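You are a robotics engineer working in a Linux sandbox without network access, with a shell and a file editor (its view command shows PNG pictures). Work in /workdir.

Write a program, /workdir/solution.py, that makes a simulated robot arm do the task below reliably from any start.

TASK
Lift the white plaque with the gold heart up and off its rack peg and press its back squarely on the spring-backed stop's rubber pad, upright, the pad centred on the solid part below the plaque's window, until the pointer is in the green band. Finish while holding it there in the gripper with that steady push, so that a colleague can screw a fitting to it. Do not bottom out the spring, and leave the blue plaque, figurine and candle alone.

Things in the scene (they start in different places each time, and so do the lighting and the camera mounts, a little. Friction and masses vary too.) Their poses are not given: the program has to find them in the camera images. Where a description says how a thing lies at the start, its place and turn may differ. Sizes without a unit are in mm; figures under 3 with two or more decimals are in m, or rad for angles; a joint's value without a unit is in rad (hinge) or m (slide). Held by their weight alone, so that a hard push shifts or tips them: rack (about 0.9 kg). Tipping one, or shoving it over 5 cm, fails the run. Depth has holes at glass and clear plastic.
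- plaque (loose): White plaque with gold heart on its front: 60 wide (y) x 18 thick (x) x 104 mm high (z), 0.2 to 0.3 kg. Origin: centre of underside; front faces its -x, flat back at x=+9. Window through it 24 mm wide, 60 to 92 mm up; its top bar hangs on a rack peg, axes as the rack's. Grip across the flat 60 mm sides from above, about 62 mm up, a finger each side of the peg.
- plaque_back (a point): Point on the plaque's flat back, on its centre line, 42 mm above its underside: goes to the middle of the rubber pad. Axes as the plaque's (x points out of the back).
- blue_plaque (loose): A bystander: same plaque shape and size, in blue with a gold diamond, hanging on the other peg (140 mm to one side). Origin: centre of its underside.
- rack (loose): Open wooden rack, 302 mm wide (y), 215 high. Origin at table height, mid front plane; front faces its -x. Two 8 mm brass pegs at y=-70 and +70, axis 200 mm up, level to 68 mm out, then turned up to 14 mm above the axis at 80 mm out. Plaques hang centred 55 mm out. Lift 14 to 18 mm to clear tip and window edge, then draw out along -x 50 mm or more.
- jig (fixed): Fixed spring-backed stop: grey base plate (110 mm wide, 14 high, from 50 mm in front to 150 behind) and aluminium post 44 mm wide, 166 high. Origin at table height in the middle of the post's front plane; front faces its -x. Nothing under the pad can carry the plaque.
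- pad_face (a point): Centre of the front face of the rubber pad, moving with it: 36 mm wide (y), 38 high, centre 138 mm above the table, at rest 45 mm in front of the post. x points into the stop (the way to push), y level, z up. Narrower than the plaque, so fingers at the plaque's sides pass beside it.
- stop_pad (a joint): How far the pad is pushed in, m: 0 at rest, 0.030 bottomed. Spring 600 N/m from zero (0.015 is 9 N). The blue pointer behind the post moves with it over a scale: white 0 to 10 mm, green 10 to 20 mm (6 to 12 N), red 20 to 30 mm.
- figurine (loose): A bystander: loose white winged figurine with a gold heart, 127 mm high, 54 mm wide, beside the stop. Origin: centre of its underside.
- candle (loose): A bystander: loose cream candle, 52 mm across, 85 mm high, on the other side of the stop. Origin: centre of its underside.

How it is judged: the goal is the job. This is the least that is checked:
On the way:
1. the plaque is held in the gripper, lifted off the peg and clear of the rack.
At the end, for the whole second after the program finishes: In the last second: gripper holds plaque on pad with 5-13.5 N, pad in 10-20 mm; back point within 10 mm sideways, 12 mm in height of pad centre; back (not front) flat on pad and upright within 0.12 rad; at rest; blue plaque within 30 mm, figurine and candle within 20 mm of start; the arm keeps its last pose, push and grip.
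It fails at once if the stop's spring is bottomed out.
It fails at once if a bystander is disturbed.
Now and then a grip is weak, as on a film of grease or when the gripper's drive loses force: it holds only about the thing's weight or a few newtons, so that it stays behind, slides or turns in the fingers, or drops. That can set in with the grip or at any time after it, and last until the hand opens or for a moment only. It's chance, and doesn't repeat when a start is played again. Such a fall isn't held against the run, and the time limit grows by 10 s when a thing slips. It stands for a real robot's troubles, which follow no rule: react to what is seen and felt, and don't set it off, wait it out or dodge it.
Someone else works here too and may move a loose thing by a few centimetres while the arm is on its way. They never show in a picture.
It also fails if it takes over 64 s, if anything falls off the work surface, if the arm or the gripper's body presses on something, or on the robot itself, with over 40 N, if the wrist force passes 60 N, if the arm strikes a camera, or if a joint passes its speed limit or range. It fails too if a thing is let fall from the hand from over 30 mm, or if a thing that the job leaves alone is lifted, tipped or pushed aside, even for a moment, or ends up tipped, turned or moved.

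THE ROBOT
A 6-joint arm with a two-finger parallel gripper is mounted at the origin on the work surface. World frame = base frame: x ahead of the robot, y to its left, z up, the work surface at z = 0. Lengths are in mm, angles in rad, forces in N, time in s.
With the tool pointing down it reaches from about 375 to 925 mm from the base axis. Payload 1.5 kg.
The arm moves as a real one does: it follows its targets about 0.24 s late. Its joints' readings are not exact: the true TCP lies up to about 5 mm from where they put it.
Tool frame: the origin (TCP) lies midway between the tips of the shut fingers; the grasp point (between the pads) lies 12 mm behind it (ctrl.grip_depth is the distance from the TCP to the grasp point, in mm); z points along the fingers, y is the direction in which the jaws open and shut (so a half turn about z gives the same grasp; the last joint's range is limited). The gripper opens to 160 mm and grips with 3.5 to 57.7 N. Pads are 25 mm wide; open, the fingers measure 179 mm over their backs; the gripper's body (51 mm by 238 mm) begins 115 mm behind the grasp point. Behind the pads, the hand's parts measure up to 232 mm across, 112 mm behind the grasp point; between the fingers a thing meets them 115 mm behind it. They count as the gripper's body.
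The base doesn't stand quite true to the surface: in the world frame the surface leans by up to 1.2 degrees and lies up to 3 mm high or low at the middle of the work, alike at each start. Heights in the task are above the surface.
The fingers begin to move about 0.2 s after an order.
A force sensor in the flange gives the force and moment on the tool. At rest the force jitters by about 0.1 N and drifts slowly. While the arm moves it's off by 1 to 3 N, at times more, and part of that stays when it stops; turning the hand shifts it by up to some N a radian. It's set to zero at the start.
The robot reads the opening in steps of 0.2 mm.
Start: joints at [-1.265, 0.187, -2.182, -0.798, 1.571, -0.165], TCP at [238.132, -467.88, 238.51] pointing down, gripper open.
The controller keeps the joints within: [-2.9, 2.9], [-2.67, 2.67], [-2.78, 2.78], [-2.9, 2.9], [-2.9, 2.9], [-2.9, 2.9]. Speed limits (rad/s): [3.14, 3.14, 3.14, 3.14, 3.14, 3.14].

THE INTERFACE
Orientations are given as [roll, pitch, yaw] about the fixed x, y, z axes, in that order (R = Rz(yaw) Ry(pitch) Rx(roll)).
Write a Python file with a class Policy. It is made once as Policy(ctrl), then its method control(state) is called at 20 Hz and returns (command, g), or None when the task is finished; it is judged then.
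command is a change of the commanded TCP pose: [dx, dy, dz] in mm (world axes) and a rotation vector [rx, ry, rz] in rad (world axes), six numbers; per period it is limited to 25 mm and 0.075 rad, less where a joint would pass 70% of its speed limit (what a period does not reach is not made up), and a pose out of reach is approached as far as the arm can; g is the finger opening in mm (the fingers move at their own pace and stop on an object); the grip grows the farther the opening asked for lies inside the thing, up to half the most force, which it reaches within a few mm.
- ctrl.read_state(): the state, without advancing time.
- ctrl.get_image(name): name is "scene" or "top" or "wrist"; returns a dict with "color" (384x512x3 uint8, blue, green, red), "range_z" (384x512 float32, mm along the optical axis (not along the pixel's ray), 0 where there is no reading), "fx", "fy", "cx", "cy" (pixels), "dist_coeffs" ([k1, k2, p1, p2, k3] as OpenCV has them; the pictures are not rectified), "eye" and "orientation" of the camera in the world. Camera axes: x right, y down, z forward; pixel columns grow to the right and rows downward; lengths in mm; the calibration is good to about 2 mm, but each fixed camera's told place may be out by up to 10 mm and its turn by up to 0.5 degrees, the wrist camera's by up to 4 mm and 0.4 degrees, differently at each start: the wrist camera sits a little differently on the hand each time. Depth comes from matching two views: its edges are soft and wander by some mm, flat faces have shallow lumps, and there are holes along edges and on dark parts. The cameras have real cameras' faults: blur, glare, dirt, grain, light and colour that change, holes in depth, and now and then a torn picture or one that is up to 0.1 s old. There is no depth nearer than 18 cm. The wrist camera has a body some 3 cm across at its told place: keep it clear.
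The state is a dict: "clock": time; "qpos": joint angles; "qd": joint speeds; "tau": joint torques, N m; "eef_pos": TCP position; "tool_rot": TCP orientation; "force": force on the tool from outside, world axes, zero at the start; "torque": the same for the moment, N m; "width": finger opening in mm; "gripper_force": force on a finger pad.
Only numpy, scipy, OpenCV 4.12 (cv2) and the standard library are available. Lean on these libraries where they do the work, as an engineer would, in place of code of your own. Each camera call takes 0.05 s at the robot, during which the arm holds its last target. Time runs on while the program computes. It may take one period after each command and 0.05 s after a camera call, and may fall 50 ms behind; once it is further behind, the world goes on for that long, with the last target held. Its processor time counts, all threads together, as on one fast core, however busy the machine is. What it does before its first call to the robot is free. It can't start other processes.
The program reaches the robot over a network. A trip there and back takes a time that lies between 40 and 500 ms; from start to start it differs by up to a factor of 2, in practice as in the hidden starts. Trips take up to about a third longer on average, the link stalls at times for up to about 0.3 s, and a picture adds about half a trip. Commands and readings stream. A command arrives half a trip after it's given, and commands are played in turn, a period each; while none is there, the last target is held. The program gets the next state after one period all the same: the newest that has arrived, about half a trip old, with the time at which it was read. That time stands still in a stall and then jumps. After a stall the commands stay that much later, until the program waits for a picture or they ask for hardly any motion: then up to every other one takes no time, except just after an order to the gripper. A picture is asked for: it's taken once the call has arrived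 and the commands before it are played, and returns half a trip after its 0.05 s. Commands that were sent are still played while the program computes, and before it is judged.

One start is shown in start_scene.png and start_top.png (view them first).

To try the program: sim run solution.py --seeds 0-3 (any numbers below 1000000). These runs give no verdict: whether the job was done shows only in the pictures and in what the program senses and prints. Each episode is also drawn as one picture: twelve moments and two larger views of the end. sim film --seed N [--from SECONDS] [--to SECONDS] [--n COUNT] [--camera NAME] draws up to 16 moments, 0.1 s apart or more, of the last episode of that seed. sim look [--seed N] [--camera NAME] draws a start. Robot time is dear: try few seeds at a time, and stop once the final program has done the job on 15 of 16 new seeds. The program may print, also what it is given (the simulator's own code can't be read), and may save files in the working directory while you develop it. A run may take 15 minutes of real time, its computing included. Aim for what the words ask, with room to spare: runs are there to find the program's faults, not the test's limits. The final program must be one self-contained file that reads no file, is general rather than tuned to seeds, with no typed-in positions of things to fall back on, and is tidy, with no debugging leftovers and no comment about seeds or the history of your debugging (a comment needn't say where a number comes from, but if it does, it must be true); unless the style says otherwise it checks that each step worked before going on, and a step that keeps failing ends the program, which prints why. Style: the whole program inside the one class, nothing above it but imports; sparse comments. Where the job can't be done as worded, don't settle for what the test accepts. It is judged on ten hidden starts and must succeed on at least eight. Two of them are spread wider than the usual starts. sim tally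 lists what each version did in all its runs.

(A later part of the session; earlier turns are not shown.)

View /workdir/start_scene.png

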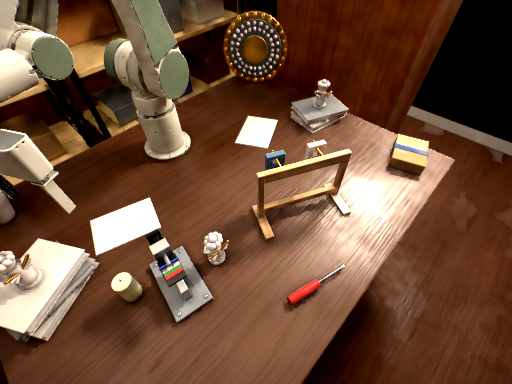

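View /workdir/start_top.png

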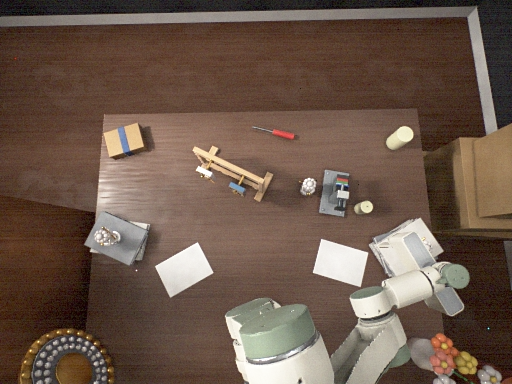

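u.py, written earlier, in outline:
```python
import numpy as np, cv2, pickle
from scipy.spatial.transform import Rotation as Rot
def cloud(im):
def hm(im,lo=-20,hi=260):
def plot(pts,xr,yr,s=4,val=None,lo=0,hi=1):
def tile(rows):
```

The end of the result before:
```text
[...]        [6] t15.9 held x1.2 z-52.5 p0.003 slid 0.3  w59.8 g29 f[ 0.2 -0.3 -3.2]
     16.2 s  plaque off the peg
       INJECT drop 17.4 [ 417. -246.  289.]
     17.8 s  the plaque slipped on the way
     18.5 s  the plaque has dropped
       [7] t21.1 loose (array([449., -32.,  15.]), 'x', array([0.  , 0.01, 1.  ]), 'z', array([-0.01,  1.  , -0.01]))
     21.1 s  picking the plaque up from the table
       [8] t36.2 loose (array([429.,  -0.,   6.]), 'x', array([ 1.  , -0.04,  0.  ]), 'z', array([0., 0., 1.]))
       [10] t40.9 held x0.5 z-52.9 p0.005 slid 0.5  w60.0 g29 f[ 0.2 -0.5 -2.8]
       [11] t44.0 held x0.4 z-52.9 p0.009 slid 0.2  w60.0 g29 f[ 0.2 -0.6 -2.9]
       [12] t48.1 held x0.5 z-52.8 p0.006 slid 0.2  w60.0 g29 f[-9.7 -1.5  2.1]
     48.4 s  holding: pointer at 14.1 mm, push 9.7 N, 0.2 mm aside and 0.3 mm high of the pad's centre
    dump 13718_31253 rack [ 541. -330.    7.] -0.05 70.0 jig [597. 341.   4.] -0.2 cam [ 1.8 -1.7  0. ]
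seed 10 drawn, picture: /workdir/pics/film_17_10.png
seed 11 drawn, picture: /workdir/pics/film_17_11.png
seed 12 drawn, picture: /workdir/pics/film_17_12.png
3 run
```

```bash
cd /workdir; cat > show.py <<'E'
from u import *
import sys
rows=[]
for a in sys.argv[1:]:
    n,ks=a.split(':'); d=pickle.load(open(f'data/d{n}.pkl','rb')); r=[]
    for k in map(int,ks.split(',')):
        im=d['ims'][k][1]; r+=[im['color'],hm(im,-10,130)]
    rows.append(r)
cv2.imwrite('m.png',tile(rows))
E
python3 show.py 13716_33203:7,8 13719_29970:7,8 13718_31253:7,8
```

View /workdir/m.png

View /workdir/pics/film_17_12.png

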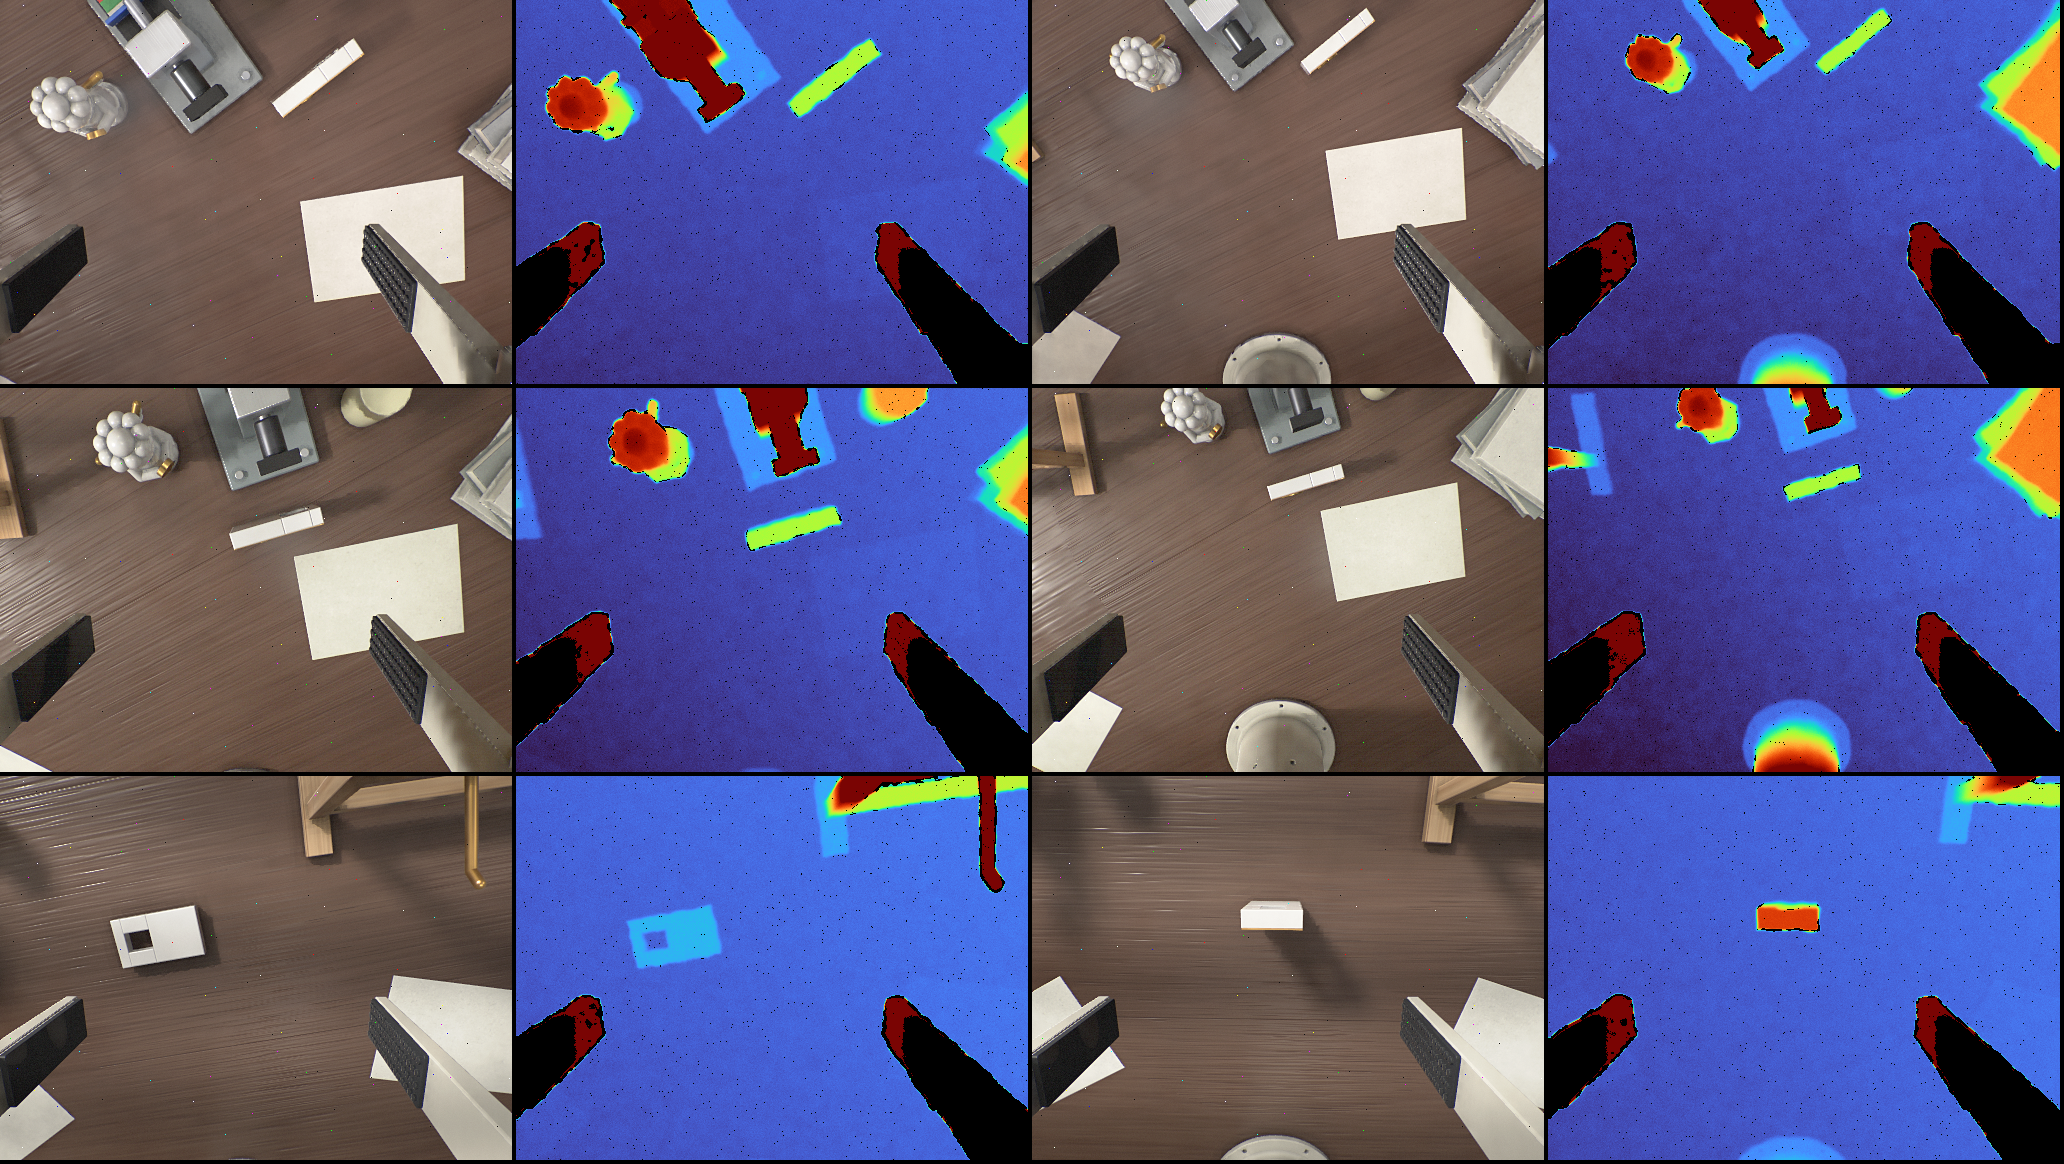

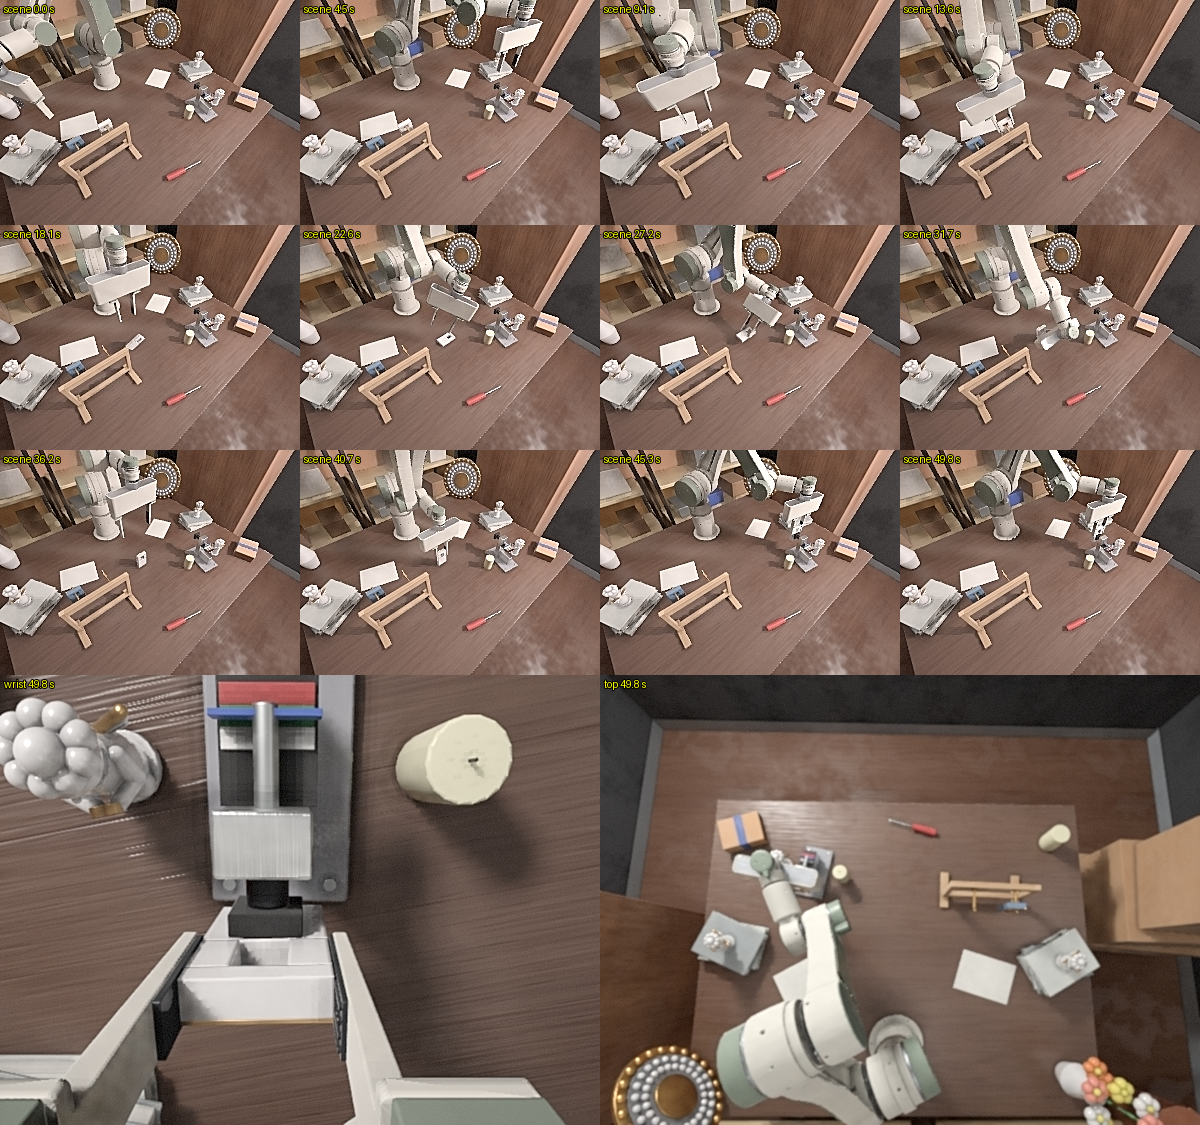

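```bash
cd /workdir; cat > tl.py <<'E'
from u import *
import sys
np.set_printoptions(suppress=True,linewidth=160)
d=pickle.load(open(f'data/d{sys.argv[1]}.pkl','rb'))
for st,o in [l for l in d['log'] if float(sys.argv[2])<l[0]['clock']<float(sys.argv[3])][::int(sys.argv[4])]:
    print(round(st['clock'],2),st['eef_pos'].round(1),st['qpos'].round(2),st['force'].round(1),round(st['width'],1),round(st['gripper_force'],1),None if o is None else round(np.linalg.norm(o[0][:3]),1))
E
python3 tl.py 13718_31253 17 36.5 5; sim film --seed 10 --from 15.8 --to 17.5 --n 8
```

```text
17.02 [ 415.7 -253.1  252.8] [-0.73  0.07 -2.27 -0.79  1.57 -0.67] [ 0.8 -1.7 -2.7] 59.8 28.9 3.5
17.28 [ 415.2 -252.7  286.3] [-0.73  0.   -2.22 -0.67  1.57 -0.67] [ 0.1 -1.7 -2.5] 59.8 28.9 12.2
17.53 [ 421.6 -233.6  290.3] [-0.69 -0.01 -2.21 -0.64  1.57 -0.62] [-0.5 -1.6 -3.2] 59.8 28.9 13.9
17.77 [ 439.5 -183.6  292.7] [-0.58 -0.03 -2.22 -0.63  1.57 -0.5 ] [-1.2 -1.2 -1.4] 60.5 0.0 0.0
18.02 [ 457.3 -120.8  295. ] [-0.44 -0.04 -2.23 -0.63  1.57 -0.35] [ 0.9 -0.1 -0.1] 63.9 0.0 0.0
18.26 [463.3 -90.4 295. ] [-0.38 -0.05 -2.23 -0.63  1.57 -0.28] [ 0.5 -0.   0.2] 49.6 0.0 0.0
18.52 [463.4 -87.2 294.5] [-0.37 -0.05 -2.23 -0.63  1.57 -0.27] [ 0.1 -0.8 -0.1] 48.0 0.0 0.0
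18.74 [463.4 -86.6 294.4] [-0.37 -0.05 -2.23 -0.63  1.57 -0.26] [ 0.7 -1.  -0.1] 48.0 0.0 0.0
19.01 [463.4 -86.2 294.4] [-0.37 -0.05 -2.23 -0.63  1.57 -0.26] [ 0.9 -0.8  0.2] 69.9 0.0 0.0
19.27 [463.4 -86.1 294.4] [-0.37 -0.05 -2.23 -0.63  1.57 -0.26] [ 0.4 -1.1  0.3] 99.8 0.0 9.2
19.53 [461.6 -85.5 300.4] [-0.37 -0.06 -2.21 -0.59  1.57 -0.26] [-0.7 -0.7 -1.5] 100.0 0.0 1.8
19.77 [463.8 -86.2 334.1] [-0.37 -0.1  -2.15 -0.48  1.57 -0.26] [ 0.4 -0.8  0.4] 100.0 0.0 11.0
20.02 [460.9 -85.3 339.5] [-0.37 -0.12 -2.14 -0.47  1.57 -0.26] [1.3 0.4 1.4] 115.7 0.0 6.6
20.27 [442.7 -82.5 300.6] [-0.38 -0.11 -2.26 -0.59  1.57 -0.23] [ 0.9 -1.   0.5] 158.1 0.0 0.0
20.52 [426.9 -79.3 273.7] [-0.38 -0.1  -2.35 -0.69  1.57 -0.2 ] [-0.2  0.3 -0.6] 160.0 0.0 0.0
20.77 [426.3 -80.  271.6] [-0.38 -0.1  -2.36 -0.71  1.57 -0.2 ] [ 0.  -0.2 -0. ] 160.0 0.0 0.0
21.51 [425.5 -79.9 270.5] [-0.39 -0.1  -2.37 -0.71  1.57 -0.2 ] [ 0.3 -0.3 -0.3] 160.0 0.0 4.8
21.74 [426.9 -79.4 266.6] [-0.37 -0.08 -2.37 -0.72  1.56 -0.16] [-0.6 -1.2 -0.2] 141.2 0.0 9.7
21.99 [432.1 -72.4 246.5] [-0.32 -0.01 -2.37 -0.77  1.5   0.02] [-0.6 -0.2  1.4] 101.5 0.0 9.6
22.25 [441.9 -55.6 207. ] [-0.2   0.13 -2.36 -0.85  1.38  0.37] [ 0.1 -0.7  0.4] 100.0 0.0 9.4
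22.49 [449.7 -34.8 166.3] [-0.08  0.28 -2.36 -0.95  1.26  0.74] [-0.6 -0.1  0.1] 100.0 0.0 9.2
22.75 [454.3  -9.4 124.5] [ 0.05  0.44 -2.35 -1.05  1.12  1.15] [-0.3 -0.2 -0.4] 100.0 0.0 7.1
22.99 [454.2  16.5  88. ] [ 0.17  0.6  -2.35 -1.14  1.    1.53] [0.5 0.1 0.8] 100.0 0.0 2.6
23.25 [449.7  39.8  58.4] [ 0.28  0.73 -2.34 -1.22  0.89  1.85] [-0.5  1.6  0.1] 100.0 0.0 3.1
23.5 [448.   49.   47.1] [ 0.32  0.78 -2.34 -1.26  0.85  1.98] [-1.   0.7 -0.5] 100.0 0.0 4.2
23.74 [448.6  41.   39.7] [ 0.31  0.82 -2.36 -1.33  0.83  1.98] [-0.   0.2 -0.2] 100.0 0.0 1.0
23.98 [448.7  26.8  27.1] [ 0.29  0.88 -2.37 -1.43  0.82  1.95] [-1.1  0.6 -0.4] 100.0 0.0 0.0
24.26 [448.1  19.6  22.3] [ 0.27  0.91 -2.37 -1.48  0.82  1.93] [-0.4  0.5  0.1] 100.0 0.0 0.0
24.49 [448.   18.9  22.3] [ 0.27  0.91 -2.38 -1.48  0.82  1.93] [-0.3  0.2 -0.3] 100.0 0.0 0.8
24.74 [447.8  18.6  21.7] [ 0.27  0.92 -2.38 -1.48  0.82  1.93] [-0.2  1.   0.5] 100.0 0.0 0.3
25.0 [447.   18.2  18.6] [ 0.27  0.93 -2.38 -1.49  0.82  1.93] [-0.3  0.9 -0.5] 100.0 0.0 0.3
25.24 [447.6  18.4  16.7] [ 0.27  0.93 -2.37 -1.49  0.82  1.93] [-1.   0.4 -0.2] 100.0 0.0 0.0
25.5 [447.6  18.3  15.1] [ 0.27  0.94 -2.37 -1.5   0.82  1.93] [-1.1  0.5 -0.4] 100.0 0.0 0.4
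25.75 [447.7  18.4  15.2] [ 0.27  0.94 -2.37 -1.5   0.82  1.93] [-0.8  0.3 -0.8] 100.0 0.0 0.0
25.98 [448.3  18.5  16.9] [ 0.27  0.93 -2.37 -1.5   0.82  1.93] [-0.8  0.4 -0. ] 100.0 0.0 0.0
26.26 [447.8  18.4  17.2] [ 0.27  0.93 -2.37 -1.49  0.82  1.93] [ 0.1  0.1 -0.8] 59.5 28.8 0.0
26.5 [447.7  18.4  17.2] [ 0.27  0.93 -2.37 -1.49  0.82  1.93] [ 0.1  0.6 -0.9] 59.5 28.8 6.0
26.75 [445.7  18.5  18.9] [ 0.27  0.92 -2.38 -1.48  0.82  1.93] [-0.8  0.4 -4.9] 59.5 28.8 6.0
26.97 [447.1  18.5  39.1] [ 0.27  0.85 -2.39 -1.43  0.82  1.93] [-0.1  0.2 -3.6] 59.5 28.8 1.9
27.25 [447.5  18.6  69.7] [ 0.27  0.75 -2.4  -1.34  0.82  1.93] [-0.4  0.  -3.1] 59.5 28.8 7.6
27.5 [445.4  18.   88. ] [ 0.27  0.68 -2.41 -1.27  0.82  1.93] [-0.7  0.9 -3.9] 59.5 28.8 0.6
27.75 [445.4  18.3 119.6] [ 0.27  0.57 -2.41 -1.16  0.82  1.93] [-0.9  0.5 -2.5] 59.5 28.8 3.2
27.95 [445.4  18.8 125.1] [ 0.27  0.54 -2.39 -1.11  0.83  1.89] [-1.2  0.5 -3.2] 59.5 28.8 3.1
28.25 [447.3  14.6 111.2] [ 0.22  0.54 -2.32 -0.98  0.9   1.68] [-0.5  0.2 -2.5] 59.5 28.8 1.8
28.51 [448.2   9.4  96.7] [ 0.17  0.55 -2.23 -0.81  0.99  1.4 ] [-1.3  0.1 -2.5] 59.5 28.8 0.8
28.74 [446.8   5.4  89. ] [ 0.11  0.55 -2.13 -0.66  1.08  1.13] [-0.2  0.5 -2.6] 59.5 28.8 1.6
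28.99 [443.9   2.1  87.5] [ 0.05  0.56 -2.04 -0.48  1.17  0.83] [-0.7 -0.7 -2.6] 59.5 28.8 3.0
29.08 [442.6   1.2  88.8] [ 0.03  0.56 -2.   -0.42  1.21  0.72] [-0.1  0.6 -2.5] 59.5 28.8 3.3
29.5 [438.9  -1.4 101.2] [-0.05  0.57 -1.87 -0.2   1.33  0.34] [-0.1 -1.2 -2.4] 59.5 28.8 0.6
29.75 [435.4  -0.3 110.2] [-0.08  0.57 -1.81 -0.1   1.38  0.16] [ 0.6 -1.  -3.2] 59.5 28.8 8.0
30.0 [434.6  -1.3 123.5] [-0.12  0.58 -1.75  0.01  1.44 -0.02] [ 0.  -1.4 -3.5] 59.5 28.8 4.8
30.25 [435.    0.1 119.8] [-0.13  0.59 -1.73  0.03  1.47 -0.08] [-0.8 -0.4 -2.3] 59.5 28.8 0.0
30.48 [435.2   0.4  90.2] [-0.13  0.65 -1.75 -0.04  1.47 -0.09] [-0.9 -0.2 -3. ] 59.5 28.8 0.0
30.75 [435.6   0.5  69. ] [-0.13  0.69 -1.76 -0.09  1.47 -0.09] [-0.3 -0.6 -2.8] 59.5 28.8 0.0
30.99 [436.7   0.4  67.1] [-0.13  0.69 -1.76 -0.1   1.47 -0.09] [-0.5 -0.1 -2.6] 59.5 28.8 0.8
31.25 [436.5   0.4  66.4] [-0.13  0.69 -1.76 -0.1   1.47 -0.09] [ 0.  -0.5 -2.6] 59.5 28.8 0.1
31.42 [436.5   0.4  65. ] [-0.13  0.69 -1.76 -0.1   1.47 -0.09] [ 0.2 -0.6 -2.2] 59.5 28.8 0.0
31.74 [436.4   0.4  62.2] [-0.13  0.7  -1.77 -0.11  1.47 -0.09] [ 0.2 -1.  -2.7] 59.5 28.8 0.2
32.0 [436.4   0.4  59.8] [-0.13  0.7  -1.77 -0.11  1.47 -0.09] [ 0.2 -0.8 -2.2] 59.5 28.8 0.8
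32.25 [436.4   0.4  57.7] [-0.13  0.71 -1.77 -0.12  1.47 -0.09] [ 0.3 -0.7 -2.4] 59.5 28.8 0.6
32.51 [436.3   0.4  55.2] [-0.13  0.71 -1.77 -0.12  1.47 -0.09] [ 0.1 -0.5 -3. ] 59.5 28.8 0.7
32.74 [436.5   0.4  53.2] [-0.13  0.71 -1.77 -0.13  1.47 -0.09] [ 0.1 -0.4 -2.7] 59.5 28.8 0.8
32.98 [436.4   0.4  51.4] [-0.13  0.72 -1.77 -0.13  1.47 -0.09] [-0.1 -0.5 -2.9] 59.5 28.8 0.2
33.26 [437.3   0.2  50.3] [-0.13  0.72 -1.77 -0.14  1.47 -0.09] [ 0.1 -1.1 13.6] 59.5 28.7 0.0
33.5 [437.7   0.1  50.1] [-0.13  0.72 -1.77 -0.14  1.47 -0.09] [-0.8 -0.3 28.9] 59.5 28.7 0.0
33.76 [436.1   0.3  49.5] [-0.14  0.72 -1.77 -0.14  1.47 -0.09] [ 0.  -0.5  0.1] 75.0 0.0 0.0
34.0 [436.3   0.3  49.9] [-0.13  0.72 -1.77 -0.14  1.47 -0.09] [ 0.3 -0.3  0.6] 99.8 0.0 9.2
34.25 [437.1   0.3  52.5] [-0.13  0.72 -1.76 -0.12  1.47 -0.09] [-0.6 -0.3 -0.2] 100.0 0.0 1.8
34.5 [460.3  -0.4  73.1] [-0.13  0.71 -1.68 -0.04  1.47 -0.09] [-0.  -0.7  0.4] 100.0 0.0 8.8
34.76 [472.9  -0.   90.1] [-0.13  0.7  -1.63  0.01  1.48 -0.09] [ 0.9 -1.  -1.2] 106.8 0.0 16.3
34.99 [471.8  -0.8 122.2] [-0.14  0.58 -1.74 -0.08  1.49 -0.1 ] [ 1.  -0.2 -0.7] 151.8 0.0 11.7
35.22 [458.   -3.1 181.1] [-0.16  0.33 -1.96 -0.27  1.52 -0.14] [ 0.7 -0.4 -0.7] 159.8 0.0 4.1
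35.5 [418.9  -0.9 246.1] [-0.19 -0.02 -2.28 -0.53  1.55 -0.19] [-0.5 -0.3  1.1] 160.0 0.0 0.0
35.76 [395.5   2.1 267.7] [-0.21 -0.19 -2.43 -0.65  1.56 -0.21] [-0.8 -1.4 -0.2] 160.0 0.0 0.0
36.24 [393.    1.6 269.3] [-0.21 -0.21 -2.45 -0.68  1.57 -0.21] [ 0.1 -0.4 -0.2] 160.0 0.0 3.3
36.33 [393.    1.6 269.4] [-0.21 -0.21 -2.45 -0.69  1.57 -0.21] [ 0.3 -0.  -0.1] 160.0 0.0 11.0
picture: /workdir/pics/part_0_10.png
```

View /workdir/pics/part_0_10.png

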